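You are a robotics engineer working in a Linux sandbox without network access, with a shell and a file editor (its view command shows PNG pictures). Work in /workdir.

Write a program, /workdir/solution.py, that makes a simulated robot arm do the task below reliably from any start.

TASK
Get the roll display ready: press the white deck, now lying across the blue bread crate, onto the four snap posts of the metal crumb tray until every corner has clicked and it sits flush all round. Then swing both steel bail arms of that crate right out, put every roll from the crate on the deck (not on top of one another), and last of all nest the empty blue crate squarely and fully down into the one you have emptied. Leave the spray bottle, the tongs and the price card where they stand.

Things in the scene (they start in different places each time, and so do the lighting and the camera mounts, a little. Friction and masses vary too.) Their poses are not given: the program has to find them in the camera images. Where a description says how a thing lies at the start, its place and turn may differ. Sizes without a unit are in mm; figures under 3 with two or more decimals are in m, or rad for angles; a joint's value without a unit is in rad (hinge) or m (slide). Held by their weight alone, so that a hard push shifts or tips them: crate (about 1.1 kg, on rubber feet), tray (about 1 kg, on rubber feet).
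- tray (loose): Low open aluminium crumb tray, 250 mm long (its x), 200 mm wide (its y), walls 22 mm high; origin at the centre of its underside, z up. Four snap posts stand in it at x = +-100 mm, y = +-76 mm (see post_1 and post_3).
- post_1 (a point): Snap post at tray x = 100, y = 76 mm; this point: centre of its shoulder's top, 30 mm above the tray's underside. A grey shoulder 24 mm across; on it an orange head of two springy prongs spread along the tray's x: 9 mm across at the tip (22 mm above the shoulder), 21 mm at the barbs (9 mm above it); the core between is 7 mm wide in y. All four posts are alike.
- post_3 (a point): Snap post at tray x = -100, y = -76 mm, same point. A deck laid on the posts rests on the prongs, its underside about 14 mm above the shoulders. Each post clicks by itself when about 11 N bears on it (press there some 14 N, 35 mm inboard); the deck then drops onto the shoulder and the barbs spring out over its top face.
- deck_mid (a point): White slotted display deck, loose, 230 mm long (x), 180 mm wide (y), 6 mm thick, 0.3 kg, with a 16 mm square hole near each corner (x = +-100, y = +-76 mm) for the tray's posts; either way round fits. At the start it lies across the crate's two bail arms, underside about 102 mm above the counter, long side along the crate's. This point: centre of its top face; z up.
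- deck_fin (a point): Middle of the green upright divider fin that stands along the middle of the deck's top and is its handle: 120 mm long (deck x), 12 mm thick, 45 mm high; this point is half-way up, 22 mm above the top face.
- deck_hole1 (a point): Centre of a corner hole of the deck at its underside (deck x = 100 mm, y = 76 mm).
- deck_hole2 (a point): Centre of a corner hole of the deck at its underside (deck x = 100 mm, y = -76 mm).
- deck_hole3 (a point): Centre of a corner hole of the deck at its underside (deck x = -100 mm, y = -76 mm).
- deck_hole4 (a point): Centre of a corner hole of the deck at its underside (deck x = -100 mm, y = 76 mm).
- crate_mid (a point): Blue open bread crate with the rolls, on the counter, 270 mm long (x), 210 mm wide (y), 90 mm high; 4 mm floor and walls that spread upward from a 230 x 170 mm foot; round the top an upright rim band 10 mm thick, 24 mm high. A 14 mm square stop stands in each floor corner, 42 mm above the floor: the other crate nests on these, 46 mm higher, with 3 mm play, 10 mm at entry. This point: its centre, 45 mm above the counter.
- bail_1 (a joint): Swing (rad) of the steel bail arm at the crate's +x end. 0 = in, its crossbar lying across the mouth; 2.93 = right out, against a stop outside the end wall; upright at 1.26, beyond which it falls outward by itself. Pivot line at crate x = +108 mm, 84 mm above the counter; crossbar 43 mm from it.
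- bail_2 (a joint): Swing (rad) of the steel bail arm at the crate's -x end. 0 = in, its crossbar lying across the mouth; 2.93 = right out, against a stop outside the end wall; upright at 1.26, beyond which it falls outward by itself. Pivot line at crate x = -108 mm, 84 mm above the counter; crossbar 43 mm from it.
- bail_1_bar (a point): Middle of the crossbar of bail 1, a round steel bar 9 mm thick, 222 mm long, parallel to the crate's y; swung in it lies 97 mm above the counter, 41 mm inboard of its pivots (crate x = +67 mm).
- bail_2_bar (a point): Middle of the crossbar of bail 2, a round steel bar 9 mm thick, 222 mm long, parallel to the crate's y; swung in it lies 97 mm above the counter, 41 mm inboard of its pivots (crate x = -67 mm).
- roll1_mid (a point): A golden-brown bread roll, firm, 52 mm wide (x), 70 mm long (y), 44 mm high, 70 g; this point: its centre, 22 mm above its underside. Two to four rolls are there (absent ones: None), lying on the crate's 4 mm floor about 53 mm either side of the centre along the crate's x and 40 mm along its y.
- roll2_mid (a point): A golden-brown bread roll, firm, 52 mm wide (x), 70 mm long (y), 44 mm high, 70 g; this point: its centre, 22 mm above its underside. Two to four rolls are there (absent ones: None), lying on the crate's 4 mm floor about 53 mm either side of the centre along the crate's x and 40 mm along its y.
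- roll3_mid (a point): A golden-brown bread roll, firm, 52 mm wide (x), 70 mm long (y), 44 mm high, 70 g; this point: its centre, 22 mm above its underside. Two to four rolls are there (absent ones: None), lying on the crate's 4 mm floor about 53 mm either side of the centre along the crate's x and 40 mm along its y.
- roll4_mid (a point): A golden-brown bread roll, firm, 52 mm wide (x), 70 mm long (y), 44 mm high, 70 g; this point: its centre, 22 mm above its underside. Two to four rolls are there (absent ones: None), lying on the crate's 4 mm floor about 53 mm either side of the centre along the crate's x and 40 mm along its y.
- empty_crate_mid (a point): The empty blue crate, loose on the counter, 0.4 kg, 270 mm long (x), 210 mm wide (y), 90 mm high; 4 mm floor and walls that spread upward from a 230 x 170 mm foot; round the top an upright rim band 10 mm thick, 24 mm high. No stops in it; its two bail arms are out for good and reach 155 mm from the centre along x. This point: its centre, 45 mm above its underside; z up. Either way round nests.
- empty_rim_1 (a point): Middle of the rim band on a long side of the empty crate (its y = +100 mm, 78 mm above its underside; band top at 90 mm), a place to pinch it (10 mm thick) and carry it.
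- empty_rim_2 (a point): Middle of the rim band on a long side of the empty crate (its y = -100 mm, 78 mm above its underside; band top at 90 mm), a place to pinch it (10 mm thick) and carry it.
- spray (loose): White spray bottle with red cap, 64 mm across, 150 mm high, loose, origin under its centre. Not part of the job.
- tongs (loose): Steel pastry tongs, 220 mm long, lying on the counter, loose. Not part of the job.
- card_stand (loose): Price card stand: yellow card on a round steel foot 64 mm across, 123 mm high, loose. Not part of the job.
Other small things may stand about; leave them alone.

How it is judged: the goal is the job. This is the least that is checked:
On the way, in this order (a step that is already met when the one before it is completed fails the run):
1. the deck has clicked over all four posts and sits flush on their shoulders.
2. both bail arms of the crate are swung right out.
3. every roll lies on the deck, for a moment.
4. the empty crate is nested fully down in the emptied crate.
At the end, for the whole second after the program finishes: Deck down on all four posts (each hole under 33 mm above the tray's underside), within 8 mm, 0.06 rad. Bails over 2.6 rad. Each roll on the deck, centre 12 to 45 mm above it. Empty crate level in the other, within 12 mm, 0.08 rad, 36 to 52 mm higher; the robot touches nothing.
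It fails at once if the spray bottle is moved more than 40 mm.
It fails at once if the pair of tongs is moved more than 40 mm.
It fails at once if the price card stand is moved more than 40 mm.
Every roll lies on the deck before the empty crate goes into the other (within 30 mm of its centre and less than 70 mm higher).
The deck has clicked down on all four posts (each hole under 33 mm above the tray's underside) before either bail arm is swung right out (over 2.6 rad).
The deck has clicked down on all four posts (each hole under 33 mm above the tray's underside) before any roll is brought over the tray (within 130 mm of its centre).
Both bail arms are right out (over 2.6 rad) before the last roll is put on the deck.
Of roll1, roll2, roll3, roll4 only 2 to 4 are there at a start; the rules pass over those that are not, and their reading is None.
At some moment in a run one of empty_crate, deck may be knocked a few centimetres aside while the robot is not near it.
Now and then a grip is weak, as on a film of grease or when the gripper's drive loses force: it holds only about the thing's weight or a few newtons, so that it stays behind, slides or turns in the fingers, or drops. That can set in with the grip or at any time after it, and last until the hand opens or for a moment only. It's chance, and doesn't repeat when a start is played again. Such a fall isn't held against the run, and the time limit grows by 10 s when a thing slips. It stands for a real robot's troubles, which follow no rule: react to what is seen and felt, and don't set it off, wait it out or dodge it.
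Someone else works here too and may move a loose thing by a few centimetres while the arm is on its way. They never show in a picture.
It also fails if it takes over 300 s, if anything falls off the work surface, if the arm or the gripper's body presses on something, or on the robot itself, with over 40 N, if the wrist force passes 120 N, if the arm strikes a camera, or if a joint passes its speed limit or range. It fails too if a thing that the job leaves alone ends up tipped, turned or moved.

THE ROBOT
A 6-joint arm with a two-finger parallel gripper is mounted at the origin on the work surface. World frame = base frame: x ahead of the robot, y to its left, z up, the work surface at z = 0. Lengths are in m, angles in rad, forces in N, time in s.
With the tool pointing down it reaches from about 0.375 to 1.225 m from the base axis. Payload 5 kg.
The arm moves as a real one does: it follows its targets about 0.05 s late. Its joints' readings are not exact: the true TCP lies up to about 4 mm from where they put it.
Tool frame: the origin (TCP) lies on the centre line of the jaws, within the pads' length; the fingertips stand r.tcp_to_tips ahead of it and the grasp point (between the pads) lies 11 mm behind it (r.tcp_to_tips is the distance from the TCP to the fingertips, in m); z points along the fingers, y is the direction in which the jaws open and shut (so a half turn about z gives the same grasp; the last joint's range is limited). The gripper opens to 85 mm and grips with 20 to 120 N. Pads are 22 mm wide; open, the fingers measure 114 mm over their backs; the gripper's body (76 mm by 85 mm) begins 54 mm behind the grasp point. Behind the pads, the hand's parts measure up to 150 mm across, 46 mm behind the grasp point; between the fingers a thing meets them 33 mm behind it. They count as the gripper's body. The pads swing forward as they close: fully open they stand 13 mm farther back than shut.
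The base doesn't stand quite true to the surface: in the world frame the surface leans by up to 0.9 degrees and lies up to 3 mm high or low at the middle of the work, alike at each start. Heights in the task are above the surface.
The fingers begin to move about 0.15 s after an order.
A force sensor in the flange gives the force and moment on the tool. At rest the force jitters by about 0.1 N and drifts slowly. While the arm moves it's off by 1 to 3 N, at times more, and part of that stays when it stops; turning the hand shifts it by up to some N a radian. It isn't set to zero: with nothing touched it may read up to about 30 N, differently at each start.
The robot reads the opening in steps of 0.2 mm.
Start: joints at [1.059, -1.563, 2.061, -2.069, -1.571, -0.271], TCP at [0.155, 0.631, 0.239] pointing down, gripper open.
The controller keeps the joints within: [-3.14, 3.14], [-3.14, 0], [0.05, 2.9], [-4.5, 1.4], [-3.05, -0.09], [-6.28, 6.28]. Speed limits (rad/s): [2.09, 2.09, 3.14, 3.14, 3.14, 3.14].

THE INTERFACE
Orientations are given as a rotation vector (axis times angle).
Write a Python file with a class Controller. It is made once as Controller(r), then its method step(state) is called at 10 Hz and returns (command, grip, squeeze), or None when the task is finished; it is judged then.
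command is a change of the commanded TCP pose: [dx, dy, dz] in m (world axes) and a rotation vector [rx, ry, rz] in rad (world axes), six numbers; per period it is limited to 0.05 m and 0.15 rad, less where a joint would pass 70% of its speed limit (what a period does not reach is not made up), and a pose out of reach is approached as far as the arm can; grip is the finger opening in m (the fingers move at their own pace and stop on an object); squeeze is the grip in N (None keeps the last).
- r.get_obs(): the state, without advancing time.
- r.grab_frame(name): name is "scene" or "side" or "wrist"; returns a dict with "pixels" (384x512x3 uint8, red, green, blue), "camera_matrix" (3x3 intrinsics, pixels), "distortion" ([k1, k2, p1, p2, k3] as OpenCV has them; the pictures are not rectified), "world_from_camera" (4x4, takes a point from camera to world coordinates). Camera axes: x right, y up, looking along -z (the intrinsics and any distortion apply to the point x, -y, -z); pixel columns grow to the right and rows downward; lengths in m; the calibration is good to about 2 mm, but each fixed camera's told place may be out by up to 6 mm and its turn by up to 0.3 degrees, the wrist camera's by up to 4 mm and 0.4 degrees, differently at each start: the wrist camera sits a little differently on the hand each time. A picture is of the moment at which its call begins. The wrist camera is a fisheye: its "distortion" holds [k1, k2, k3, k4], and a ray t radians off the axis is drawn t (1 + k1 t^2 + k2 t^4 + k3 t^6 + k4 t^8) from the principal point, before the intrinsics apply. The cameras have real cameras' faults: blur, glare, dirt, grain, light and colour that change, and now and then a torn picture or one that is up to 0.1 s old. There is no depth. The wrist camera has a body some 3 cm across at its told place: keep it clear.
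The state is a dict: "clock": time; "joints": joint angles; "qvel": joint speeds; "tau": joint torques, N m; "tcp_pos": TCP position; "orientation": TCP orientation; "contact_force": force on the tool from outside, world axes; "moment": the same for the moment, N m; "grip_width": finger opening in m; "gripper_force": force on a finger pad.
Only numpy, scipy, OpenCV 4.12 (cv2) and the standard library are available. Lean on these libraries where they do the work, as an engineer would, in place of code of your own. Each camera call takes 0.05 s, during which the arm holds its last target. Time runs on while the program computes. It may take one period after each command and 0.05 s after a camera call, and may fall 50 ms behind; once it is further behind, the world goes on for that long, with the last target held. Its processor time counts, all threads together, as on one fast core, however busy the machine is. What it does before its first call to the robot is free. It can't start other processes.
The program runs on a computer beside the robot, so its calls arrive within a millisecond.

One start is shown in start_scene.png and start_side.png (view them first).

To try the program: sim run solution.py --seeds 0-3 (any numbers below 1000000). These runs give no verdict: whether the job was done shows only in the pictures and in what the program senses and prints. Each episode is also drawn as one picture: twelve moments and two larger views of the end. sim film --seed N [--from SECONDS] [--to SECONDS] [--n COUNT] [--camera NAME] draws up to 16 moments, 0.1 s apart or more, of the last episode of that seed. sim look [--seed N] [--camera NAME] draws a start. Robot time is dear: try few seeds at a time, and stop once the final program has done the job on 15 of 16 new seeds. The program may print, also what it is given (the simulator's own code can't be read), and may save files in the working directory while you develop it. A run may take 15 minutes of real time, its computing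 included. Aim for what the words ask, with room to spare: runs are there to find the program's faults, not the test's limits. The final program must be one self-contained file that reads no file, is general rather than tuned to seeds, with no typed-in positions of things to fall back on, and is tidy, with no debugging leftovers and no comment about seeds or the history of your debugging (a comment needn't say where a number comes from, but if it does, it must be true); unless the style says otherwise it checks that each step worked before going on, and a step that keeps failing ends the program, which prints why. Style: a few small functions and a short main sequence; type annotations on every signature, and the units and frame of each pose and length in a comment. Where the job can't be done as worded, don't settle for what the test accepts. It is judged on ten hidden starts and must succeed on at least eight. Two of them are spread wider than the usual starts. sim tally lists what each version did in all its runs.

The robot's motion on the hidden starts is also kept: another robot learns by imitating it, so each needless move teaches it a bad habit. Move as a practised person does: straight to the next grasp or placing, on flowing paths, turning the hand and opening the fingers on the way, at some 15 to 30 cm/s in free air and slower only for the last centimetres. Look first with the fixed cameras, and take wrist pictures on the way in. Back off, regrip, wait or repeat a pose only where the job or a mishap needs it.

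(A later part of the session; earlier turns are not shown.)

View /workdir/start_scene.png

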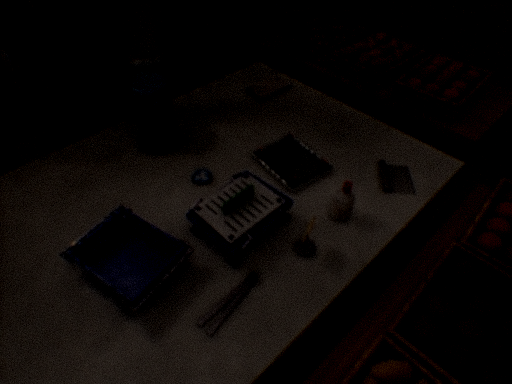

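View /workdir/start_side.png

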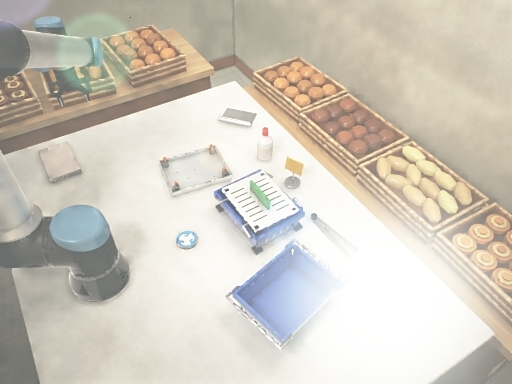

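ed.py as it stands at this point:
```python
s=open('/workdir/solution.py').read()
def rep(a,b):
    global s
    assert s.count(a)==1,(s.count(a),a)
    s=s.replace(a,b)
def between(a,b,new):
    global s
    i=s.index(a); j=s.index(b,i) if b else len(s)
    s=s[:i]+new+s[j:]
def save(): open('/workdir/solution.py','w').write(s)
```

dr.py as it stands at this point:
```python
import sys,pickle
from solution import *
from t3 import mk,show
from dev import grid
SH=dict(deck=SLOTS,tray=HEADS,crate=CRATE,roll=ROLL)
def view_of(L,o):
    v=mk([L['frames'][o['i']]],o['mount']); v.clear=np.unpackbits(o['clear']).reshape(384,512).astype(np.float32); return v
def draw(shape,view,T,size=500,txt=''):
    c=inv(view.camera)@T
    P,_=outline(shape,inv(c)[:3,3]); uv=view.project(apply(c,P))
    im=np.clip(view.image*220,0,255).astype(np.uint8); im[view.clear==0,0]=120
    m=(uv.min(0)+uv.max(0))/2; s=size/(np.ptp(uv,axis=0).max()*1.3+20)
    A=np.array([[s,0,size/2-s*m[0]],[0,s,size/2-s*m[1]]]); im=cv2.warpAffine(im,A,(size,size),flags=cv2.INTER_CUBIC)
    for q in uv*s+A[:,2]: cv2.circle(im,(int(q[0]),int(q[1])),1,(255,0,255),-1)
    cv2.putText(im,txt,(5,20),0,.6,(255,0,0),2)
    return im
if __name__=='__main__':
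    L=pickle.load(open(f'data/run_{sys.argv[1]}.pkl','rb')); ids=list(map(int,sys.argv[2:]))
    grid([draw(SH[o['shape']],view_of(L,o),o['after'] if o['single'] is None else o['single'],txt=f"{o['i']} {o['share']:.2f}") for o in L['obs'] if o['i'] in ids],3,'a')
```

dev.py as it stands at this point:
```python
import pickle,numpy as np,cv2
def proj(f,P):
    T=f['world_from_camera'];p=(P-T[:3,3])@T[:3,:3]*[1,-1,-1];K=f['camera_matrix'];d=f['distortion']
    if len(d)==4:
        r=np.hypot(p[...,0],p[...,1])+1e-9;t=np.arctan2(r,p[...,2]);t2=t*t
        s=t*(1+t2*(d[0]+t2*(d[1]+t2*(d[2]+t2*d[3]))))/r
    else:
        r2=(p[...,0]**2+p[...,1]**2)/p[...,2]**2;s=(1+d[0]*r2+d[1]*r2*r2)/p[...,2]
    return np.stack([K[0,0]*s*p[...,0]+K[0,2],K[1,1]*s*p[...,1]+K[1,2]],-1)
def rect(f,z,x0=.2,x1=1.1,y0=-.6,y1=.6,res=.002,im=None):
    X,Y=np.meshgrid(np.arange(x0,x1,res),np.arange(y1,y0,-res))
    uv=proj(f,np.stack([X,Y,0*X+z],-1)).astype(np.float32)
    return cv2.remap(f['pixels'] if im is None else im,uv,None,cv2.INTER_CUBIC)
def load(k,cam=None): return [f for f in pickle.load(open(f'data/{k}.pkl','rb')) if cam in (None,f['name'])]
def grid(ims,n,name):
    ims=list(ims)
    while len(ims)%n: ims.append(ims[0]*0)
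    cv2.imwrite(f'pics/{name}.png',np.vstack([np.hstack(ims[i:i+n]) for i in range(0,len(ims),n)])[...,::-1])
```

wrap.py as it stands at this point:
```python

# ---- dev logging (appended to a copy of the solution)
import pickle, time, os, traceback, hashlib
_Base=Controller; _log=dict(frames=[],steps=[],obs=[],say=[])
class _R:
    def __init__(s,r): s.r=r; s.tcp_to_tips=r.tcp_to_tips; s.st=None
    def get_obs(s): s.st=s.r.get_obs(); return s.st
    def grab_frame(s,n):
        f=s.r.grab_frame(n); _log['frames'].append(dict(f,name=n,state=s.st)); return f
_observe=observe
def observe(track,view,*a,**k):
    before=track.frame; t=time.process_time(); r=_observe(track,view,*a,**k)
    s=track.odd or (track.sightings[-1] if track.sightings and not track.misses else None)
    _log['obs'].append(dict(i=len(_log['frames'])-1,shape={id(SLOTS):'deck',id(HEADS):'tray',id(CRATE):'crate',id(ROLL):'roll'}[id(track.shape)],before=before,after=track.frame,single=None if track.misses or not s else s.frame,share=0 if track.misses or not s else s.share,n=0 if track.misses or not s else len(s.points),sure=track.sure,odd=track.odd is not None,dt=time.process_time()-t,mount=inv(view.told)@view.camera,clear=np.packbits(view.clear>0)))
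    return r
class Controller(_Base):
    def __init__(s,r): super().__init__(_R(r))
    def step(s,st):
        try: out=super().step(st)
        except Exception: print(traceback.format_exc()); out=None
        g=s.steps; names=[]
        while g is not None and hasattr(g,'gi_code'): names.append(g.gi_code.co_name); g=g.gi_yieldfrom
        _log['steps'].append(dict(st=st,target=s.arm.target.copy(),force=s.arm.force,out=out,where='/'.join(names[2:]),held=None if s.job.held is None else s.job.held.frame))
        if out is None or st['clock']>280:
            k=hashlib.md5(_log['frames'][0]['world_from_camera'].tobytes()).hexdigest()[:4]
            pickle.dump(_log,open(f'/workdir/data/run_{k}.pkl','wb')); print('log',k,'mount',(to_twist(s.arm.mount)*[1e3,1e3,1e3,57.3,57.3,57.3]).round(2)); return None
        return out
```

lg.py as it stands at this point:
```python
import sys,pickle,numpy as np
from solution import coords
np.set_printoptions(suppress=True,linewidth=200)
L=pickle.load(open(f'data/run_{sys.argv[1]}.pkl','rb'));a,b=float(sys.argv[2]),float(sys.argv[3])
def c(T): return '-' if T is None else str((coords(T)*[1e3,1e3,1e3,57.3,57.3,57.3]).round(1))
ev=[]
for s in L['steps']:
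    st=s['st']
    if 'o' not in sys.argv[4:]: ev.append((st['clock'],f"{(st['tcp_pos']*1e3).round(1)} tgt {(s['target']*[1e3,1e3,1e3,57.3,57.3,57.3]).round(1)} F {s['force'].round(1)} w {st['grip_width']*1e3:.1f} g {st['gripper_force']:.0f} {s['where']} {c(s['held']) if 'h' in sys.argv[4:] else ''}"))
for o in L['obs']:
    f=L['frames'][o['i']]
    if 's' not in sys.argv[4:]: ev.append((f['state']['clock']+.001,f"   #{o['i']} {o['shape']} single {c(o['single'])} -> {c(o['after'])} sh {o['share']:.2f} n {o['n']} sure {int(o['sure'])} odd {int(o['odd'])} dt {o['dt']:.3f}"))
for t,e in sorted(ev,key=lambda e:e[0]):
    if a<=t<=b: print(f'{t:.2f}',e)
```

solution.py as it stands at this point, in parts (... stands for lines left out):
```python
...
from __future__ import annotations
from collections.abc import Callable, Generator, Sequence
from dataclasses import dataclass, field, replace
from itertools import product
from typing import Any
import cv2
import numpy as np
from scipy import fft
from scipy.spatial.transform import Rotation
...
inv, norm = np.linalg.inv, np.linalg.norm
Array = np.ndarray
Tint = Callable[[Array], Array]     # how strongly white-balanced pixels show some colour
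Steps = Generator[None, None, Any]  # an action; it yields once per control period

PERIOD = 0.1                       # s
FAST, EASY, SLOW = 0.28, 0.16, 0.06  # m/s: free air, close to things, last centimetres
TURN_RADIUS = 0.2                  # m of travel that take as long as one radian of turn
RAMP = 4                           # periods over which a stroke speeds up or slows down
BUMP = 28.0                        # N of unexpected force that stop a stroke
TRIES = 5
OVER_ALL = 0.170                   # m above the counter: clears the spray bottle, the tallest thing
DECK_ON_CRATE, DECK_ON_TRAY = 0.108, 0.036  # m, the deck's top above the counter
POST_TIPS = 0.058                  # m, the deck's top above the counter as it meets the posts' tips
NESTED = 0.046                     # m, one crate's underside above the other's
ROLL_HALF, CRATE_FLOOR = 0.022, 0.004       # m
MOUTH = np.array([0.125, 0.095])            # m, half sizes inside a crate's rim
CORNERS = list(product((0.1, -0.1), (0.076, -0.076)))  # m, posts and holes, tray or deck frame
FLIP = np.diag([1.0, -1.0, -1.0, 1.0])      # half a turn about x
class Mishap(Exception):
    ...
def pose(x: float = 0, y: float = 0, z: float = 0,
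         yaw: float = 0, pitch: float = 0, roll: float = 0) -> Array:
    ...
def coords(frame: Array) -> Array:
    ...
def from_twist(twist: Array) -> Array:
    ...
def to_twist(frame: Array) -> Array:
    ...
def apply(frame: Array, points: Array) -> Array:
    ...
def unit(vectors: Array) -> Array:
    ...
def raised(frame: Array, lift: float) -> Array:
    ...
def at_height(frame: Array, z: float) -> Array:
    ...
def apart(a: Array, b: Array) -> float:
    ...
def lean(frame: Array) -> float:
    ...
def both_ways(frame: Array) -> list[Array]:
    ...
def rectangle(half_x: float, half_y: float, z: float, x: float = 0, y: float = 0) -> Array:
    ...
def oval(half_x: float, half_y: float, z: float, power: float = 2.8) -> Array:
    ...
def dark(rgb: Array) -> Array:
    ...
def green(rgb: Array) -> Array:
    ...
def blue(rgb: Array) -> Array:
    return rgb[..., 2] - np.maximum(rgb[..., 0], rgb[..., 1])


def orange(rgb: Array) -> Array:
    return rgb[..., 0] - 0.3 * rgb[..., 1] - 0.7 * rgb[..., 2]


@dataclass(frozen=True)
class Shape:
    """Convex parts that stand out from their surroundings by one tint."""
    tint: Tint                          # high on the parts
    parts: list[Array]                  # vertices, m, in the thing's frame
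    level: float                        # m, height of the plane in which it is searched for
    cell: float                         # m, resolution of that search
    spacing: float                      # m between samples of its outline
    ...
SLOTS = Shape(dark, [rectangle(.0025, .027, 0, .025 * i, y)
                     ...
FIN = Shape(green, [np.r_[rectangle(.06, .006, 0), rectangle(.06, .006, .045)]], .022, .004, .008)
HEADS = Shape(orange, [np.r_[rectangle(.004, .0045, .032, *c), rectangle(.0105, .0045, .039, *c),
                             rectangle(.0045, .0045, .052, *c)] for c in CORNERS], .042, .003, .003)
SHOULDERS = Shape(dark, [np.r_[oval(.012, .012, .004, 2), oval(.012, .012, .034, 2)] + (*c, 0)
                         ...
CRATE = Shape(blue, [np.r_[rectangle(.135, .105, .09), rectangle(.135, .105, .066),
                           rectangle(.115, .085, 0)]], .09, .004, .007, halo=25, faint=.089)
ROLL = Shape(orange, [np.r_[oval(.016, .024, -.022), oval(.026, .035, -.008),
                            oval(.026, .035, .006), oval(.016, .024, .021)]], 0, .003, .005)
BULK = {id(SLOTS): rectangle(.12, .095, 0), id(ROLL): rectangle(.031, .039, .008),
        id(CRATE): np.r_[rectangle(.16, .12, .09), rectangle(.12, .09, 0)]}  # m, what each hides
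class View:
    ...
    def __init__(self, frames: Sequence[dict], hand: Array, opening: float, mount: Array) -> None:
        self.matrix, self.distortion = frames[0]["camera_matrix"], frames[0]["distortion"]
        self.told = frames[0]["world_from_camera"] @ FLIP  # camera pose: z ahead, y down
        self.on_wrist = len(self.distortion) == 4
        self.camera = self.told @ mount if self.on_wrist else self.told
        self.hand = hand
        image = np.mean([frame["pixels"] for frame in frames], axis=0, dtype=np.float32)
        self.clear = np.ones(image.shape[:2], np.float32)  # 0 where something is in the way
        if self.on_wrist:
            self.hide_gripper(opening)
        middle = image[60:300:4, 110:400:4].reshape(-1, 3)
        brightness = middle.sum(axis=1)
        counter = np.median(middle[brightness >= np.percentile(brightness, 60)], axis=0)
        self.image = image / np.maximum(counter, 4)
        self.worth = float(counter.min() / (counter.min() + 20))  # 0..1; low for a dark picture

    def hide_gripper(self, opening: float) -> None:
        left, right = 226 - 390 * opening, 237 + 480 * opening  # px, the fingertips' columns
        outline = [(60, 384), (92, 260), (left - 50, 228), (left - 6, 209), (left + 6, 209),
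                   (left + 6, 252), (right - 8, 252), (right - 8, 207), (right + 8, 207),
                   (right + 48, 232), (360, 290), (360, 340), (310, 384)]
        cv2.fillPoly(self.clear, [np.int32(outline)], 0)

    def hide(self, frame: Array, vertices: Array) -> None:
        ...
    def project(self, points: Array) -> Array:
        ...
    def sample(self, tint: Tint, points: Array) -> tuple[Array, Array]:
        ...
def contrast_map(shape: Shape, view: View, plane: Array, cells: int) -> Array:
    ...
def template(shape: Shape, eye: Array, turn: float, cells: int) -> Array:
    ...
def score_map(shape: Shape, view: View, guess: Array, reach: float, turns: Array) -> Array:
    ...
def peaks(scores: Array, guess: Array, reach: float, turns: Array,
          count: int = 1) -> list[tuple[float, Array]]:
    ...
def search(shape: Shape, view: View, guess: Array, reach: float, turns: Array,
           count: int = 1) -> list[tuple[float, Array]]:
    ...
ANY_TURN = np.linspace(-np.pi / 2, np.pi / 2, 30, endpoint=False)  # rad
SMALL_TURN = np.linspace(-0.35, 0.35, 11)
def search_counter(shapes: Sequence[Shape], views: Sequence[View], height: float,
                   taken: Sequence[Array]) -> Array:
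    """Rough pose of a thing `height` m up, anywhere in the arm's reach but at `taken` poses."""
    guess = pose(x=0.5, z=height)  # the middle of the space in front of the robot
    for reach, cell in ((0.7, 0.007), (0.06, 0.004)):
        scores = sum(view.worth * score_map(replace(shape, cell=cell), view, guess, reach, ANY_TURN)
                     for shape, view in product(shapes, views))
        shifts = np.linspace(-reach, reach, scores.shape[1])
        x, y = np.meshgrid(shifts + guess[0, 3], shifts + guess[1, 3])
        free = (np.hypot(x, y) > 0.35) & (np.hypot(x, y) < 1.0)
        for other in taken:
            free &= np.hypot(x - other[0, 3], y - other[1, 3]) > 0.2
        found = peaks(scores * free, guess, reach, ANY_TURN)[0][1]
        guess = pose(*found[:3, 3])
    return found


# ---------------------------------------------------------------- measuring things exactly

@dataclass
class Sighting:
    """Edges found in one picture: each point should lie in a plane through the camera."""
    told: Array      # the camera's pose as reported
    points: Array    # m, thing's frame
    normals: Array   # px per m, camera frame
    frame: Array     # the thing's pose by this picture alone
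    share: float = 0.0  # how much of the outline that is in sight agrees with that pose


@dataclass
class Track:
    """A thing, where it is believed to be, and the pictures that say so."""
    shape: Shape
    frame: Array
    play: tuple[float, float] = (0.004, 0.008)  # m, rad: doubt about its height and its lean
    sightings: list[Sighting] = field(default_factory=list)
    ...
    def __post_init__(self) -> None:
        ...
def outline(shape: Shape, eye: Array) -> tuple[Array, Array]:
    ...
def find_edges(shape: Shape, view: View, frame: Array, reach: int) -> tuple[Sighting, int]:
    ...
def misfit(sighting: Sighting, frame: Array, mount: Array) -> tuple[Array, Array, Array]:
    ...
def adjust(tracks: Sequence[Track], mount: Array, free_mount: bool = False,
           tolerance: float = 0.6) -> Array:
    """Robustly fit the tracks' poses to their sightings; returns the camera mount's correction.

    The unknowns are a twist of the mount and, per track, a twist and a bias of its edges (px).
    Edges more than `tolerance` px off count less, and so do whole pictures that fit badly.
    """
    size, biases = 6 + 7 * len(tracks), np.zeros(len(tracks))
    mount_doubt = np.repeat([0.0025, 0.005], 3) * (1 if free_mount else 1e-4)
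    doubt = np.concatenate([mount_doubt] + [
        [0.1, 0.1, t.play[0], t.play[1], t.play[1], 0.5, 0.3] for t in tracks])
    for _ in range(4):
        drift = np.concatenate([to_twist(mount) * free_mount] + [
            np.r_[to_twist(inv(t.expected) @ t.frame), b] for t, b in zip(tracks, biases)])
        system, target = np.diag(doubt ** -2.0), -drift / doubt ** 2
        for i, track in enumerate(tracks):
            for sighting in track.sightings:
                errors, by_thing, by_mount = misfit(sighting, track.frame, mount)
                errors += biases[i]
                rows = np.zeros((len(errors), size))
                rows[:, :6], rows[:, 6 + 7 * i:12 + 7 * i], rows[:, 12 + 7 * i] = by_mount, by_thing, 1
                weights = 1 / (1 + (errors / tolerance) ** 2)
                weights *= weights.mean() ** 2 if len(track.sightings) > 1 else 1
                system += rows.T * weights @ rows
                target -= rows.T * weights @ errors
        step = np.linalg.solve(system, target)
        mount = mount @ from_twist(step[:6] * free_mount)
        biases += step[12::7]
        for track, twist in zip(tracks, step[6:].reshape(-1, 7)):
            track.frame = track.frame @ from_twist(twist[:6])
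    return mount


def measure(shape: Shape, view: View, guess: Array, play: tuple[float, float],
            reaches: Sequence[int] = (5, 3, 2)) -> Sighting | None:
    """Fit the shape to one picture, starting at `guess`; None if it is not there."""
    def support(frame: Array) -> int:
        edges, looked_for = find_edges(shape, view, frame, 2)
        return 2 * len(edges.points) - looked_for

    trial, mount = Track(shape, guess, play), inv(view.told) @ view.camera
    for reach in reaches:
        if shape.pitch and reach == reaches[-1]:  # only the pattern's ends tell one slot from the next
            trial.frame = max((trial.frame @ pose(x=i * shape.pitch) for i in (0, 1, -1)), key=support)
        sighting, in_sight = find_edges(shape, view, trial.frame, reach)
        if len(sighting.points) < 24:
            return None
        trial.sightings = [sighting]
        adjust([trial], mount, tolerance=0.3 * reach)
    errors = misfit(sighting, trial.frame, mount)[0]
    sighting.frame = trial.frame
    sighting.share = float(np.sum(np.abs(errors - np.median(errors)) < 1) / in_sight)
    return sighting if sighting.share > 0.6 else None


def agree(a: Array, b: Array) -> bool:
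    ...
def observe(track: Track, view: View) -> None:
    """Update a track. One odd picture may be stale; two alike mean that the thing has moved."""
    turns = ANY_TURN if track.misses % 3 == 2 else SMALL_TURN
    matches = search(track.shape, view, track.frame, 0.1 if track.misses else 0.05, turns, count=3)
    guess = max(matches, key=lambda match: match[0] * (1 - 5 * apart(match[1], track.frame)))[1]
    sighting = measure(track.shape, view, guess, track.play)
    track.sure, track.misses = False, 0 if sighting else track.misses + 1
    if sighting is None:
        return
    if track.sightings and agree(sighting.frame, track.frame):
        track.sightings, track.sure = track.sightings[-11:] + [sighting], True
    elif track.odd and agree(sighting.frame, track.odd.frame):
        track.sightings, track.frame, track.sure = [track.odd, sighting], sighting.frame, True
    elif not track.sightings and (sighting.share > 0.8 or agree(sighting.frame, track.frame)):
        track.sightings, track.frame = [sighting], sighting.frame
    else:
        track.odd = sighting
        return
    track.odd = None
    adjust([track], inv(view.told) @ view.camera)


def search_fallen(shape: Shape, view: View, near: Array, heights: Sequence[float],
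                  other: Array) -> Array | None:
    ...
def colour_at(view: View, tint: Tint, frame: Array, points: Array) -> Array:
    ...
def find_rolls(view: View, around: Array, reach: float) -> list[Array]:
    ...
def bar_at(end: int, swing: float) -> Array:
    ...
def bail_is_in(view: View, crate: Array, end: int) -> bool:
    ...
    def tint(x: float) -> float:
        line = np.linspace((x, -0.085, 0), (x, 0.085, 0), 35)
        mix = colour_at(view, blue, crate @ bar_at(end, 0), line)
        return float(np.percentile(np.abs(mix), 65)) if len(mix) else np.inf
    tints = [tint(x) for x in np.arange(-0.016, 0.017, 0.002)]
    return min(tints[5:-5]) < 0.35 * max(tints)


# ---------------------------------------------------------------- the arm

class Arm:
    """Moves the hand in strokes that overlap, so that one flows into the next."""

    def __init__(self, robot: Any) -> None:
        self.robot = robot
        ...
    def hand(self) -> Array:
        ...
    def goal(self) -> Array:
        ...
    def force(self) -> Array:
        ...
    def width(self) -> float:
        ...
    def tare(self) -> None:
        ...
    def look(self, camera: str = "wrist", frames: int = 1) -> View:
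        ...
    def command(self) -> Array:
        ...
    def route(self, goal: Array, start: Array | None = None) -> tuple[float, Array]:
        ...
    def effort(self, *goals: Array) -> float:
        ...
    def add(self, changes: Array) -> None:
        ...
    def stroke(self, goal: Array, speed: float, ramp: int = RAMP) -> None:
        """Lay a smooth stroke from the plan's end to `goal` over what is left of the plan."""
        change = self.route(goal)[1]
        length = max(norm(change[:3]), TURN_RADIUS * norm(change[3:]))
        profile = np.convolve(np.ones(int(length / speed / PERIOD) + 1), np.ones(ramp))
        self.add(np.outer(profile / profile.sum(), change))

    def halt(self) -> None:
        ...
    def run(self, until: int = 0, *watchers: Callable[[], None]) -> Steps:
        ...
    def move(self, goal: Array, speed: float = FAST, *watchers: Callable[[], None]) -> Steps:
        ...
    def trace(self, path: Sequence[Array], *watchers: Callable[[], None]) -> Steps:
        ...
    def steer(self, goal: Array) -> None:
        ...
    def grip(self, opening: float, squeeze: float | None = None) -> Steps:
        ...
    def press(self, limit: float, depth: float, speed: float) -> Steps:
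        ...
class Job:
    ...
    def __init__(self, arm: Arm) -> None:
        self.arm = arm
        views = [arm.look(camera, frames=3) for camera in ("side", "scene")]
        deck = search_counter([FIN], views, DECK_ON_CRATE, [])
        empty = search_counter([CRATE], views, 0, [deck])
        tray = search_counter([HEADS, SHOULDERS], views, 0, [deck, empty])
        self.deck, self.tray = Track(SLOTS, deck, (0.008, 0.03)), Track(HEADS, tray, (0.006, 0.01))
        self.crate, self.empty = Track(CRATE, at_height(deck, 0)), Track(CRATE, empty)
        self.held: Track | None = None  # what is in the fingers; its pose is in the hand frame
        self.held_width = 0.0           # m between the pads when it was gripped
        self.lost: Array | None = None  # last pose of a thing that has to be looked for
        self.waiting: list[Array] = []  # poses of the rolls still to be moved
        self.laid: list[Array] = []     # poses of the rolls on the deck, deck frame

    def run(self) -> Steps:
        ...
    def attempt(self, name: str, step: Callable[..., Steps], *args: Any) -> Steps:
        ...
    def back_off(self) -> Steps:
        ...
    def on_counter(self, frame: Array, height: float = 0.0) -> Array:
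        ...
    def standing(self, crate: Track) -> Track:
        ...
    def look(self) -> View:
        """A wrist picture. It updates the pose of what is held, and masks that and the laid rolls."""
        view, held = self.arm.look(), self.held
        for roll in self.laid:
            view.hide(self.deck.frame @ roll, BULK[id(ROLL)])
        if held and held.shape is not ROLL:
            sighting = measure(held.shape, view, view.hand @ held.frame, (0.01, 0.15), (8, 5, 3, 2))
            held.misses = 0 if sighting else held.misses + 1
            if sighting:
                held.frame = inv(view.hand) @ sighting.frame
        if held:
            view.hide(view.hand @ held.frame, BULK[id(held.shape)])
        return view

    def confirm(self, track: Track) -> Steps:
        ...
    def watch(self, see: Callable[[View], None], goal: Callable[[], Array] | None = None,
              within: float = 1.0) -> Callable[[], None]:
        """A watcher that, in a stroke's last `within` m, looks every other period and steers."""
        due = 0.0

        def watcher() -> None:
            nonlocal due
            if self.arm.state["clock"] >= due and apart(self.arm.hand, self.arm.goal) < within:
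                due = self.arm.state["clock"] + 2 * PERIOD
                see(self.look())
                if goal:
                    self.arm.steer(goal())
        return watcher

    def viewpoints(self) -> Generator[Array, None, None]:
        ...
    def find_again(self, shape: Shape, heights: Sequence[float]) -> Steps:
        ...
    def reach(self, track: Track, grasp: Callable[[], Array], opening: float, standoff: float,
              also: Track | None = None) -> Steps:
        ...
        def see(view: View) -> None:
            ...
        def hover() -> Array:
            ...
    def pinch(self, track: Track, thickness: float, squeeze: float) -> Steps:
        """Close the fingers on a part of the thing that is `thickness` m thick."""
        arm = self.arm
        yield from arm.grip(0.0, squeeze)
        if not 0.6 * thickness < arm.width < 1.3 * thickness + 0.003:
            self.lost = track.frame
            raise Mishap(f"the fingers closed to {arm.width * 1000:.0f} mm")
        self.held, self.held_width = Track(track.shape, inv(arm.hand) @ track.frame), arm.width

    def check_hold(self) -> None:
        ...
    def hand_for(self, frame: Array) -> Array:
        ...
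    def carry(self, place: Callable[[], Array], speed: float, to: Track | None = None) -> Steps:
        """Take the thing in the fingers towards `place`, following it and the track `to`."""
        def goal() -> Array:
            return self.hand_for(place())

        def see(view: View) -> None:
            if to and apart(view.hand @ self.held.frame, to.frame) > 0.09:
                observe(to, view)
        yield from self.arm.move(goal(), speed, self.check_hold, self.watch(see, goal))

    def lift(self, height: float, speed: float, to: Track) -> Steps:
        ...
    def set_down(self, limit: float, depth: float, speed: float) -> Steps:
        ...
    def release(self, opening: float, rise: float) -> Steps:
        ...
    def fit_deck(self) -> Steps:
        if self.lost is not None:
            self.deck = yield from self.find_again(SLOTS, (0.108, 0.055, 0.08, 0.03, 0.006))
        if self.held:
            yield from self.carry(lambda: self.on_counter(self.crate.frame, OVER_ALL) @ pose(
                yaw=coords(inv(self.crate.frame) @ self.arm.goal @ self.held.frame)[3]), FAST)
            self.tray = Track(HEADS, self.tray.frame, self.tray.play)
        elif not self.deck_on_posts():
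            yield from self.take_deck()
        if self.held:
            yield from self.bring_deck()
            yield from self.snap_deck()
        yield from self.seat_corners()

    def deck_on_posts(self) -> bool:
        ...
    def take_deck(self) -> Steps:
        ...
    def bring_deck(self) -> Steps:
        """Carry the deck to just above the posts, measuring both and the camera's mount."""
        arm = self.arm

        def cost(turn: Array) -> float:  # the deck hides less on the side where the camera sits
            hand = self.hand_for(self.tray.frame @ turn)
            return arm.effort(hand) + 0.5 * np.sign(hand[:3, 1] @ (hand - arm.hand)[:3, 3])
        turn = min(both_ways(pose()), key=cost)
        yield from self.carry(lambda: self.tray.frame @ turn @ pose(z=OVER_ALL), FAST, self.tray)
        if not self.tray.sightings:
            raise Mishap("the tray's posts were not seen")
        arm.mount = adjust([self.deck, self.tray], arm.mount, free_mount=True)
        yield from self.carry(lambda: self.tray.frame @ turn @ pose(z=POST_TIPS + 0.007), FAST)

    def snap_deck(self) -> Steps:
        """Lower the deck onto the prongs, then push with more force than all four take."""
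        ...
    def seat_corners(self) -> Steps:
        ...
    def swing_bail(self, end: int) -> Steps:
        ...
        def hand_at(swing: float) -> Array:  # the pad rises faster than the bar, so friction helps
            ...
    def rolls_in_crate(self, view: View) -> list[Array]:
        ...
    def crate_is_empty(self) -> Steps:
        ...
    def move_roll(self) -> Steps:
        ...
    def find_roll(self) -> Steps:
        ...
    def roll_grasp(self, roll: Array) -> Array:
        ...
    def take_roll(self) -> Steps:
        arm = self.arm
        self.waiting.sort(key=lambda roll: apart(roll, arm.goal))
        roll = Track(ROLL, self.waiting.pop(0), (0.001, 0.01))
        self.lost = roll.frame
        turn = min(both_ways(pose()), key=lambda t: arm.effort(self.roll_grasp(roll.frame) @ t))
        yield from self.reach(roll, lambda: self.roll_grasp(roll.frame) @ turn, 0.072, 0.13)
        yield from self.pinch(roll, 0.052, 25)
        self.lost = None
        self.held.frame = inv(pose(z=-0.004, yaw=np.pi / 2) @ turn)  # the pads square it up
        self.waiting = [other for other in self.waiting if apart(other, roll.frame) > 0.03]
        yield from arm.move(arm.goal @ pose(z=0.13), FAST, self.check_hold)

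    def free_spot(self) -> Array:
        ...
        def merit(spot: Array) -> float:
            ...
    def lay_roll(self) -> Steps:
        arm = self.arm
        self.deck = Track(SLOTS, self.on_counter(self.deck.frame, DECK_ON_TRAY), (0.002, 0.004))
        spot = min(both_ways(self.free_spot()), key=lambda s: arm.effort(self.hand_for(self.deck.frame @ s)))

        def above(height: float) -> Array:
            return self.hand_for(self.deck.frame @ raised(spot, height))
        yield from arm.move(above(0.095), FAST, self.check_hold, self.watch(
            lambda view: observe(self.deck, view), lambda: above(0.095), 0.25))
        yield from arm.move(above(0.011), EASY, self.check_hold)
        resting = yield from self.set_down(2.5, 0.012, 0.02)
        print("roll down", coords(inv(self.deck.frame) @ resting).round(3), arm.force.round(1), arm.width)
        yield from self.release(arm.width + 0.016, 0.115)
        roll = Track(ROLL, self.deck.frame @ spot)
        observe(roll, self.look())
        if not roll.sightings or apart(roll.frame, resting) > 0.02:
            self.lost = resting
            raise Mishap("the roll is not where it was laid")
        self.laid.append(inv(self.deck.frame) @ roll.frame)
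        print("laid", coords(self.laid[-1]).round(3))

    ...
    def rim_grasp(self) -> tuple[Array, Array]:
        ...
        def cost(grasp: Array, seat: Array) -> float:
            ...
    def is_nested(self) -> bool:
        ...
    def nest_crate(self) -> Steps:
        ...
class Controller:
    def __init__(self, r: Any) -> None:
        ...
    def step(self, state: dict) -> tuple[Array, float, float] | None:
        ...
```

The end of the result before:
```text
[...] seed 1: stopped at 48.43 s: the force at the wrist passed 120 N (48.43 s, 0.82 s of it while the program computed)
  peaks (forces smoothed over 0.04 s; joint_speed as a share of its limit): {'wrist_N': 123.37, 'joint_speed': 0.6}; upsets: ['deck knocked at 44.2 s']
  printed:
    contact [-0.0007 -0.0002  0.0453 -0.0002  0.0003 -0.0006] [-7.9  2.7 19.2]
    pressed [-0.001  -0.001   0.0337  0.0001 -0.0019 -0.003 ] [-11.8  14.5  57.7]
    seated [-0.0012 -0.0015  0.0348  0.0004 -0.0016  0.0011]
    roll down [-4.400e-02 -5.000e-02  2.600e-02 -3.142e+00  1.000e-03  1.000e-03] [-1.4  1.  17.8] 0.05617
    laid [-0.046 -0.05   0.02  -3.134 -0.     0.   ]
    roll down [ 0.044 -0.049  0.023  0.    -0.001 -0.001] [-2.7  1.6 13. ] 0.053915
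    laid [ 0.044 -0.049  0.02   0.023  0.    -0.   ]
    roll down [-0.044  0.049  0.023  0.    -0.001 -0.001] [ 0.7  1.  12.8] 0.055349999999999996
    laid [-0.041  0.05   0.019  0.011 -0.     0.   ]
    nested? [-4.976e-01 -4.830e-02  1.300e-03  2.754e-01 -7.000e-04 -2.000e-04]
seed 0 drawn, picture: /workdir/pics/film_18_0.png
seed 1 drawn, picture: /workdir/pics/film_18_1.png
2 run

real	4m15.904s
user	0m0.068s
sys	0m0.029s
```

```bash
cd /workdir; sim film --seed 1 --from 43 --to 48.4 --n 12 --camera side; sim film --seed 0 --from 55 --to 61 --n 12 --camera side; ls pics | grep part
```

View /workdir/pics/film_18_1.png

```text
picture: /workdir/pics/part_4_1.png
picture: /workdir/pics/part_5_0.png
part_0_0.png
part_1_0.png
part_2_0.png
part_3_0.png
part_4_1.png
part_5_0.png
```

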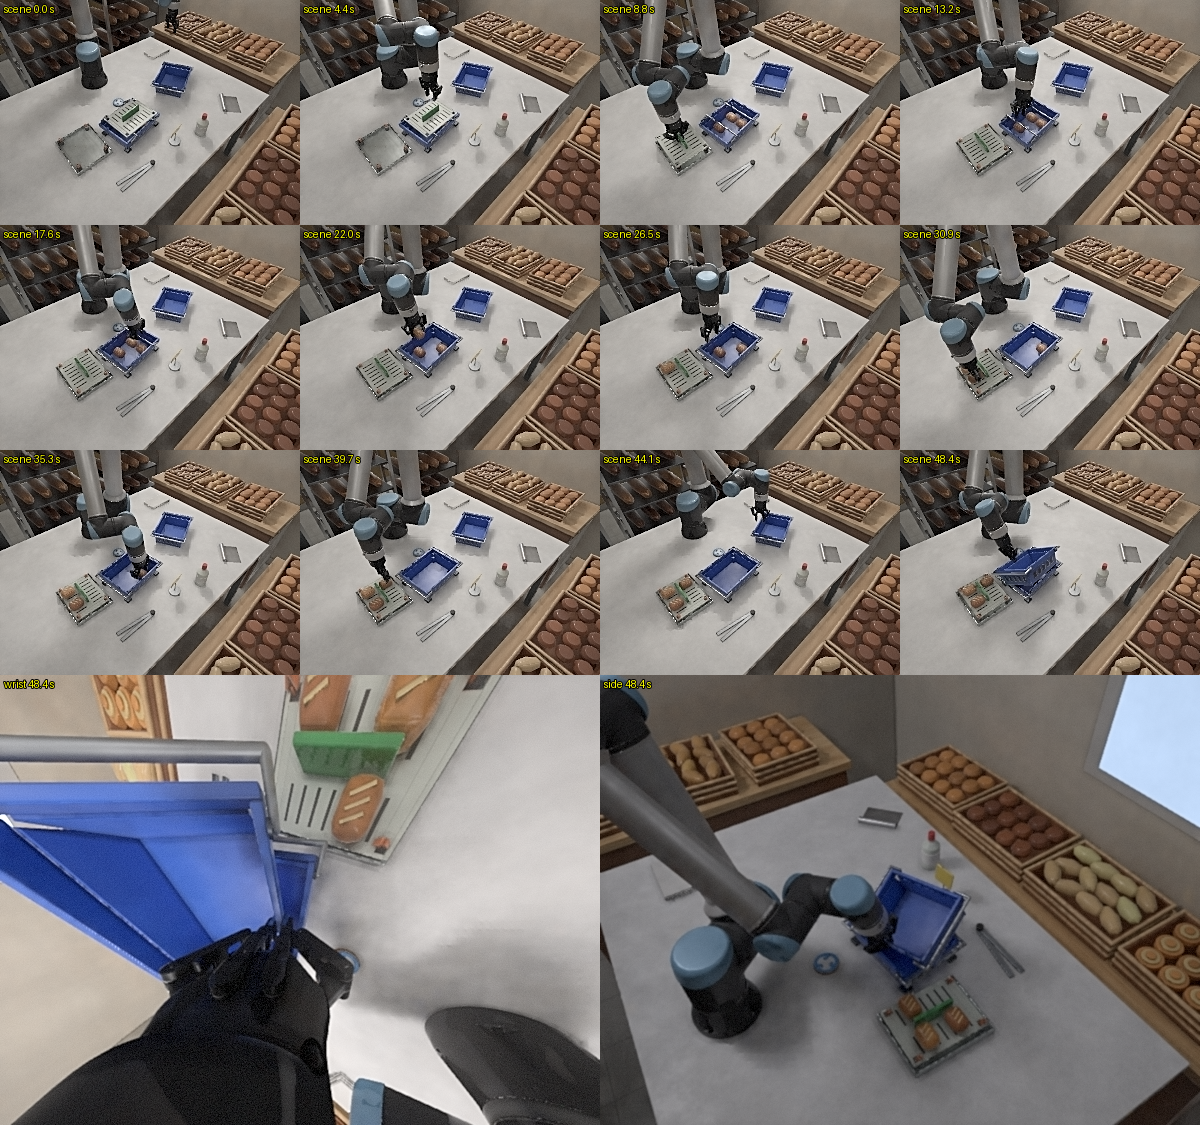

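```bash
cd /workdir; python3 - <<'E'
from ed import *
rep("TURN_RADIUS = 0.2                  # m of travel that take as long as one radian of turn","TURN_SPEED = 1.3                   # rad/s")
between("        length = max(norm(change[:3])","    def halt",'''        travel, turn = norm(change[:3]) / speed, norm(change[3:]) / TURN_SPEED  # s
        for axes, time in (((1, 0), max(travel, turn)), ((0, 1), max(0.6 * travel, turn))):
            profile = np.convolve(np.ones(int(time / PERIOD) + 1), np.ones(ramp))
            self.add(np.outer(profile / profile.sum(), change * np.repeat(axes, 3)))

''')
rep('"""Lay a smooth stroke from the plan\'s end to `goal` over what is left of the plan."""','"""Lay a smooth stroke to `goal` over what is left of the plan; it turns early on."""')
# six-way doubt
rep("    play: tuple[float, float] = (0.004, 0.008)  # m, rad: doubt about its height and its lean\n","    play: Array                                 # doubt about that pose, as a twist (m, rad)\n")
rep("        [0.1, 0.1, t.play[0], t.play[1], t.play[1], 0.5, 0.3] for t in tracks])","        np.r_[t.play, 0.3] for t in tracks])")
rep("guess: Array, play: tuple[float, float],\n            reaches: Sequence[int] = (5, 3, 2))","guess: Array, play: Array,\n            reaches: Sequence[int] = (5, 3, 2), expected: Array | None = None)")
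rep("    for reach in reaches:\n        if shape.pitch","    trial.expected = guess if expected is None else expected\n    for reach in reaches:\n        if shape.pitch")
rep("    sighting = measure(track.shape, view, guess, track.play)","    sighting = measure(track.shape, view, guess, track.play, expected=track.expected)")
rep("@dataclass\nclass Sighting",'''def lying(height: float, slant: float) -> Array:
    """The play of a thing whose height is known to `height` m and its lean to `slant` rad."""
    return np.array([0.1, 0.1, height, slant, slant, 0.5])


@dataclass
class Sighting''')
import re,ed
ed.s=re.sub(r"(Track\([^\n]*?, |guess, )\((0\.0\d+, 0\.\d+)\)",r"\1lying(\2)",ed.s)
rep("Track(CRATE, at_height(deck, 0)), Track(CRATE, empty)","(Track(CRATE, at_height(f, 0), lying(0.01, 0.02)) for f in (deck, empty))")
rep("Track(ROLL, self.deck.frame @ spot)","Track(ROLL, self.deck.frame @ spot, lying(0.004, 0.02))")
rep("# ---------------------------------------------------------------- the arm",'''class Held:
    """A thing in the fingers. It may slide or turn between the pads."""

    def __init__(self, shape: Shape, frame: Array, width: float) -> None:
        self.shape, self.width = shape, width  # width: m between the pads when it was gripped
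        self.gripped, self.slip = frame, np.eye(4)  # hand frame: its first pose, its motion since
        self.misses = 0

    @property
    def frame(self) -> Array:
        """Its pose in the hand frame."""
        return self.slip @ self.gripped

    def observe(self, view: View) -> None:
        shape = replace(self.shape, parts=[apply(self.gripped, part) for part in self.shape.parts],
                        faint=self.shape.faint + self.gripped[2, 3])
        play = np.array([0.004, 0.002, 0.005, 0.03, 0.06, 0.015])
        sighting = measure(shape, view, view.hand @ self.slip, play, (8, 5, 3, 2), view.hand)
        self.misses += 1
        if sighting and sighting.share > 0.75:
            self.slip, self.misses = inv(view.hand) @ sighting.frame, 0


# ---------------------------------------------------------------- the arm''')
between("        if held and held.shape is not ROLL:","        if held:\n            view.hide",'''        if held and held.shape is not ROLL:
            if held.shape is CRATE:  # blue on blue shows no edges
                view.hide(self.crate.frame, CRATE.parts[0])
            held.observe(view)
            view.uncover()
''')
rep("""        self.clear = np.ones(image.shape[:2], np.float32)  # 0 where something is in the way
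        if self.on_wrist:
            self.hide_gripper(opening)
""","""        self.opening = opening
        self.uncover()
""")
rep('''    def hide_gripper(self, opening: float) -> None:
        left, right = 226 - 390 * opening, 237 + 480 * opening  # px, the fingertips' columns
''','''    def uncover(self) -> None:
        """Mask nothing but the gripper."""
        self.clear = np.ones((384, 512), np.float32)  # 0 where something is in the way
        if not self.on_wrist:
            return
        left, right = 226 - 390 * self.opening, 237 + 480 * self.opening  # px, the fingertips
''')
rep("""        self.held: Track | None = None  # what is in the fingers; its pose is in the hand frame
        self.held_width = 0.0           # m between the pads when it was gripped
""","""        self.held: Held | None = None
""")
rep("self.held, self.held_width = Track(track.shape, inv(arm.hand) @ track.frame), arm.width","self.held = Held(track.shape, inv(arm.hand) @ track.frame, arm.width)")
rep("self.held_width","self.held.width")
rep("self.held.frame = inv(pose","self.held.gripped = inv(pose")
rep("within: float = 1.0) -> Callable","within: float = 1.0, every: int = 2) -> Callable")
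rep('+ 2 * PERIOD','+ every * PERIOD')
rep("looks every other period and steers","looks `every` so many periods and steers")
rep("self.watch(see, goal))","self.watch(see, goal, every=1 if to is self.tray else 2))")
rep("""        yield from self.carry(lambda: self.tray.frame @ turn @ pose(z=OVER_ALL), FAST, self.tray)
""","""        squared = self.hand_for(self.tray.frame @ turn)
        squared[:3, 3] = arm.goal[:3, 3]
        arm.stroke(squared, FAST)  # turning first lets the last pictures be taken at the final heading
        yield from arm.run(10, self.check_hold, self.watch(lambda view: observe(self.tray, view)))
        yield from self.carry(lambda: self.tray.frame @ turn @ pose(z=OVER_ALL), FAST, self.tray)
""")
rep("""free_mount=True)
""","""free_mount=True)
        self.tray = Track(HEADS, self.tray.frame, np.array([.01, .01, 3e-4, 1e-3, 1e-3, .003]),
                          self.tray.sightings[-3:])
        adjust([self.tray], arm.mount)
""")
rep("self.tray = Track(HEADS, self.tray.frame, self.tray.play)","self.tray = Track(HEADS, self.tray.frame, lying(0.002, 0.003))")
rep("track.sightings[-11:]","track.sightings[-19:]")
save()
w=open('wrap.py').read()
a=w.index("        if out is None or st")
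w=w[:a]+'''        k=hashlib.md5(s.r0).hexdigest()[:4]
        with open(f'/workdir/data/run_{k}.pkl','ab' if s.done else 'wb') as f:
            pickle.dump({n:v[s.done.get(n,0):] for n,v in _log.items()},f)
        if not s.done: print('log',k)
        s.done={n:len(v) for n,v in _log.items()}
        if out is None: print('mount',(to_twist(s.arm.mount)*[1e3,1e3,1e3,57.3,57.3,57.3]).round(2))
        return out
'''
w=w.replace("super().__init__(_R(r))","super().__init__(_R(r)); s.done={}; s.r0=_log['frames'][0]['world_from_camera'].tobytes(); np.set_printoptions(suppress=True)")
w=w.replace("held=None if s.job.held is None else s.job.held.frame","held=None if s.job.held is None else s.job.held.frame,nf=len(_log['frames'])")
open('wrap.py','w').write(w)
open('dev.py','a').write('''
def run(k):
    L=dict(frames=[],steps=[],obs=[],say=[])
    with open(f'data/run_{k}.pkl','rb') as f:
        while True:
            try: d=pickle.load(f)
            except Exception: return L
            for n in L: L[n]+=d[n]
''')
for f in('lg.py','dr.py'):
    t=open(f).read().replace("pickle.load(open(f'data/run_{sys.argv[1]}.pkl','rb'))","__import__('dev').run(sys.argv[1])");open(f,'w').write(t)
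E
grep -n "Track(\|measure(" solution.py | cut -c1-150
cat > t6.py <<'E'
from dr import *
from dev import load
A=load('ex1','wrist');F=[f for f in A if f['tag'][:2]!='mv'][::2]
V=[mk([F[i]]) for i in (2,3,4,5,6,8,9)]
for zb,hb,hy,zt,ht in [(.032,.004,.0045,.052,.0045),(.036,.004,.0045,.052,.0045),(.038,.008,.0045,.052,.0045),(.036,.004,.0055,.052,.0045),(.036,.004,.0035,.052,.0045),(.038,.008,.006,.052,.0045),(.038,.008,.005,.054,.0045)]:
    sh=replace(HEADS,parts=[np.r_[rectangle(hb,hy,zb,*c),rectangle(.0105,hy,.039,*c),rectangle(ht,hy,zt,*c)] for c in CORNERS])
    out=[]
    for v in V:
        s=measure(sh,v,pose(.518,-.39,.003,.075,-.008),lying(.01,.002))
        if s is None: out.append('-');continue
        e=misfit(s,s.frame,np.eye(4))[0]; out.append(f"z{s.frame[2,3]*1e3:.1f} b{np.median(e):+.2f} s{np.std(e):.2f}")
    print(zb,hb,hy,zt,' | '.join(out))
E
python3 t6.py
```

```text
407:def measure(shape: Shape, view: View, guess: Array, play: Array,
414:    trial, mount = Track(shape, guess, play), inv(view.told) @ view.camera
441:    sighting = measure(track.shape, view, guess, track.play, expected=track.expected)
471:            fit = measure(shape, view, guess, lying(0.03, 0.3), (8, 6, 4, 3, 2))
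489:        sighting = measure(ROLL, view, guess, lying(0.005, 0.02)) if score > 0.2 else None
530:        sighting = measure(shape, view, view.hand @ self.slip, play, (8, 5, 3, 2), view.hand)
680:        self.deck, self.tray = Track(SLOTS, deck, lying(0.008, 0.03)), Track(HEADS, tray, lying(0.006, 0.01))
681:        self.crate, self.empty = (Track(CRATE, at_height(f, 0), lying(0.01, 0.02)) for f in (deck, empty))
725:        return Track(CRATE, self.on_counter(crate.frame), lying(0.003, 0.005))
779:                return Track(shape, frame, lying(0.01, 0.05))
868:            self.tray = Track(HEADS, self.tray.frame, lying(0.002, 0.003))
904:        self.tray = Track(HEADS, self.tray.frame, np.array([.01, .01, 3e-4, 1e-3, 1e-3, .003]),
918:        self.deck = Track(SLOTS, arm.hand @ self.held.frame, lying(0.01, 0.05))
941:            self.deck = Track(SLOTS, self.deck.frame, self.deck.play)
1029:        roll = Track(ROLL, self.waiting.pop(0), lying(0.001, 0.01))
1048:        self.deck = Track(SLOTS, self.on_counter(self.deck.frame, DECK_ON_TRAY), lying(0.002, 0.004))
1059:        roll = Track(ROLL, self.deck.frame @ spot, lying(0.004, 0.02))
1103:            self.empty = Track(CRATE, resting, lying(0.01, 0.05))
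0.032 0.004 0.0045 0.052 z5.7 b+0.39 s0.23 | z5.9 b+0.40 s0.42 | z5.1 b+0.36 s0.40 | z4.7 b+0.39 s0.55 | z5.3 b-0.16 s0.53 | z5.2 b+0.37 s0.46 | z5.6 b+0.38 s0.50
0.036 0.004 0.0045 0.052 z4.7 b+0.18 s0.20 | z5.4 b+0.22 s0.43 | z4.4 b+0.27 s0.32 | z3.7 b+0.24 s0.53 | z5.2 b-0.17 s0.40 | z4.8 b+0.13 s0.46 | z5.1 b+0.21 s0.49
0.038 0.008 0.0045 0.052 z4.4 b+0.11 s0.21 | z5.4 b+0.17 s0.40 | z4.2 b+0.22 s0.28 | z3.7 b+0.22 s0.56 | z5.2 b-0.16 s0.35 | z4.9 b+0.12 s0.52 | z5.1 b+0.19 s0.54
0.036 0.004 0.0055 0.052 z5.4 b+0.37 s0.27 | z5.9 b+0.40 s0.48 | z4.0 b+0.51 s0.46 | z3.4 b+0.63 s0.60 | z5.0 b+0.20 s0.41 | z5.0 b+0.28 s0.49 | z5.5 b+0.31 s0.52
0.036 0.004 0.0035 0.052 z4.2 b-0.02 s0.18 | z4.9 b+0.02 s0.42 | z4.6 b+0.01 s0.29 | z4.3 b-0.08 s0.63 | z5.6 b-0.58 s0.47 | z4.6 b-0.01 s0.50 | z4.6 b+0.03 s0.54
0.038 0.008 0.006 0.052 z5.3 b+0.39 s0.30 | z6.0 b+0.44 s0.49 | z3.6 b+0.65 s0.49 | z3.0 b+0.79 s0.65 | z5.2 b+0.43 s0.41 | z5.0 b+0.32 s0.55 | z5.6 b+0.34 s0.53
0.038 0.008 0.005 0.054 z4.3 b+0.29 s0.28 | z4.8 b+0.36 s0.46 | z3.1 b+0.42 s0.36 | z3.2 b+0.49 s0.62 | z4.3 b+0.05 s0.37 | z4.1 b+0.34 s0.55 | z4.4 b+0.33 s0.55
```

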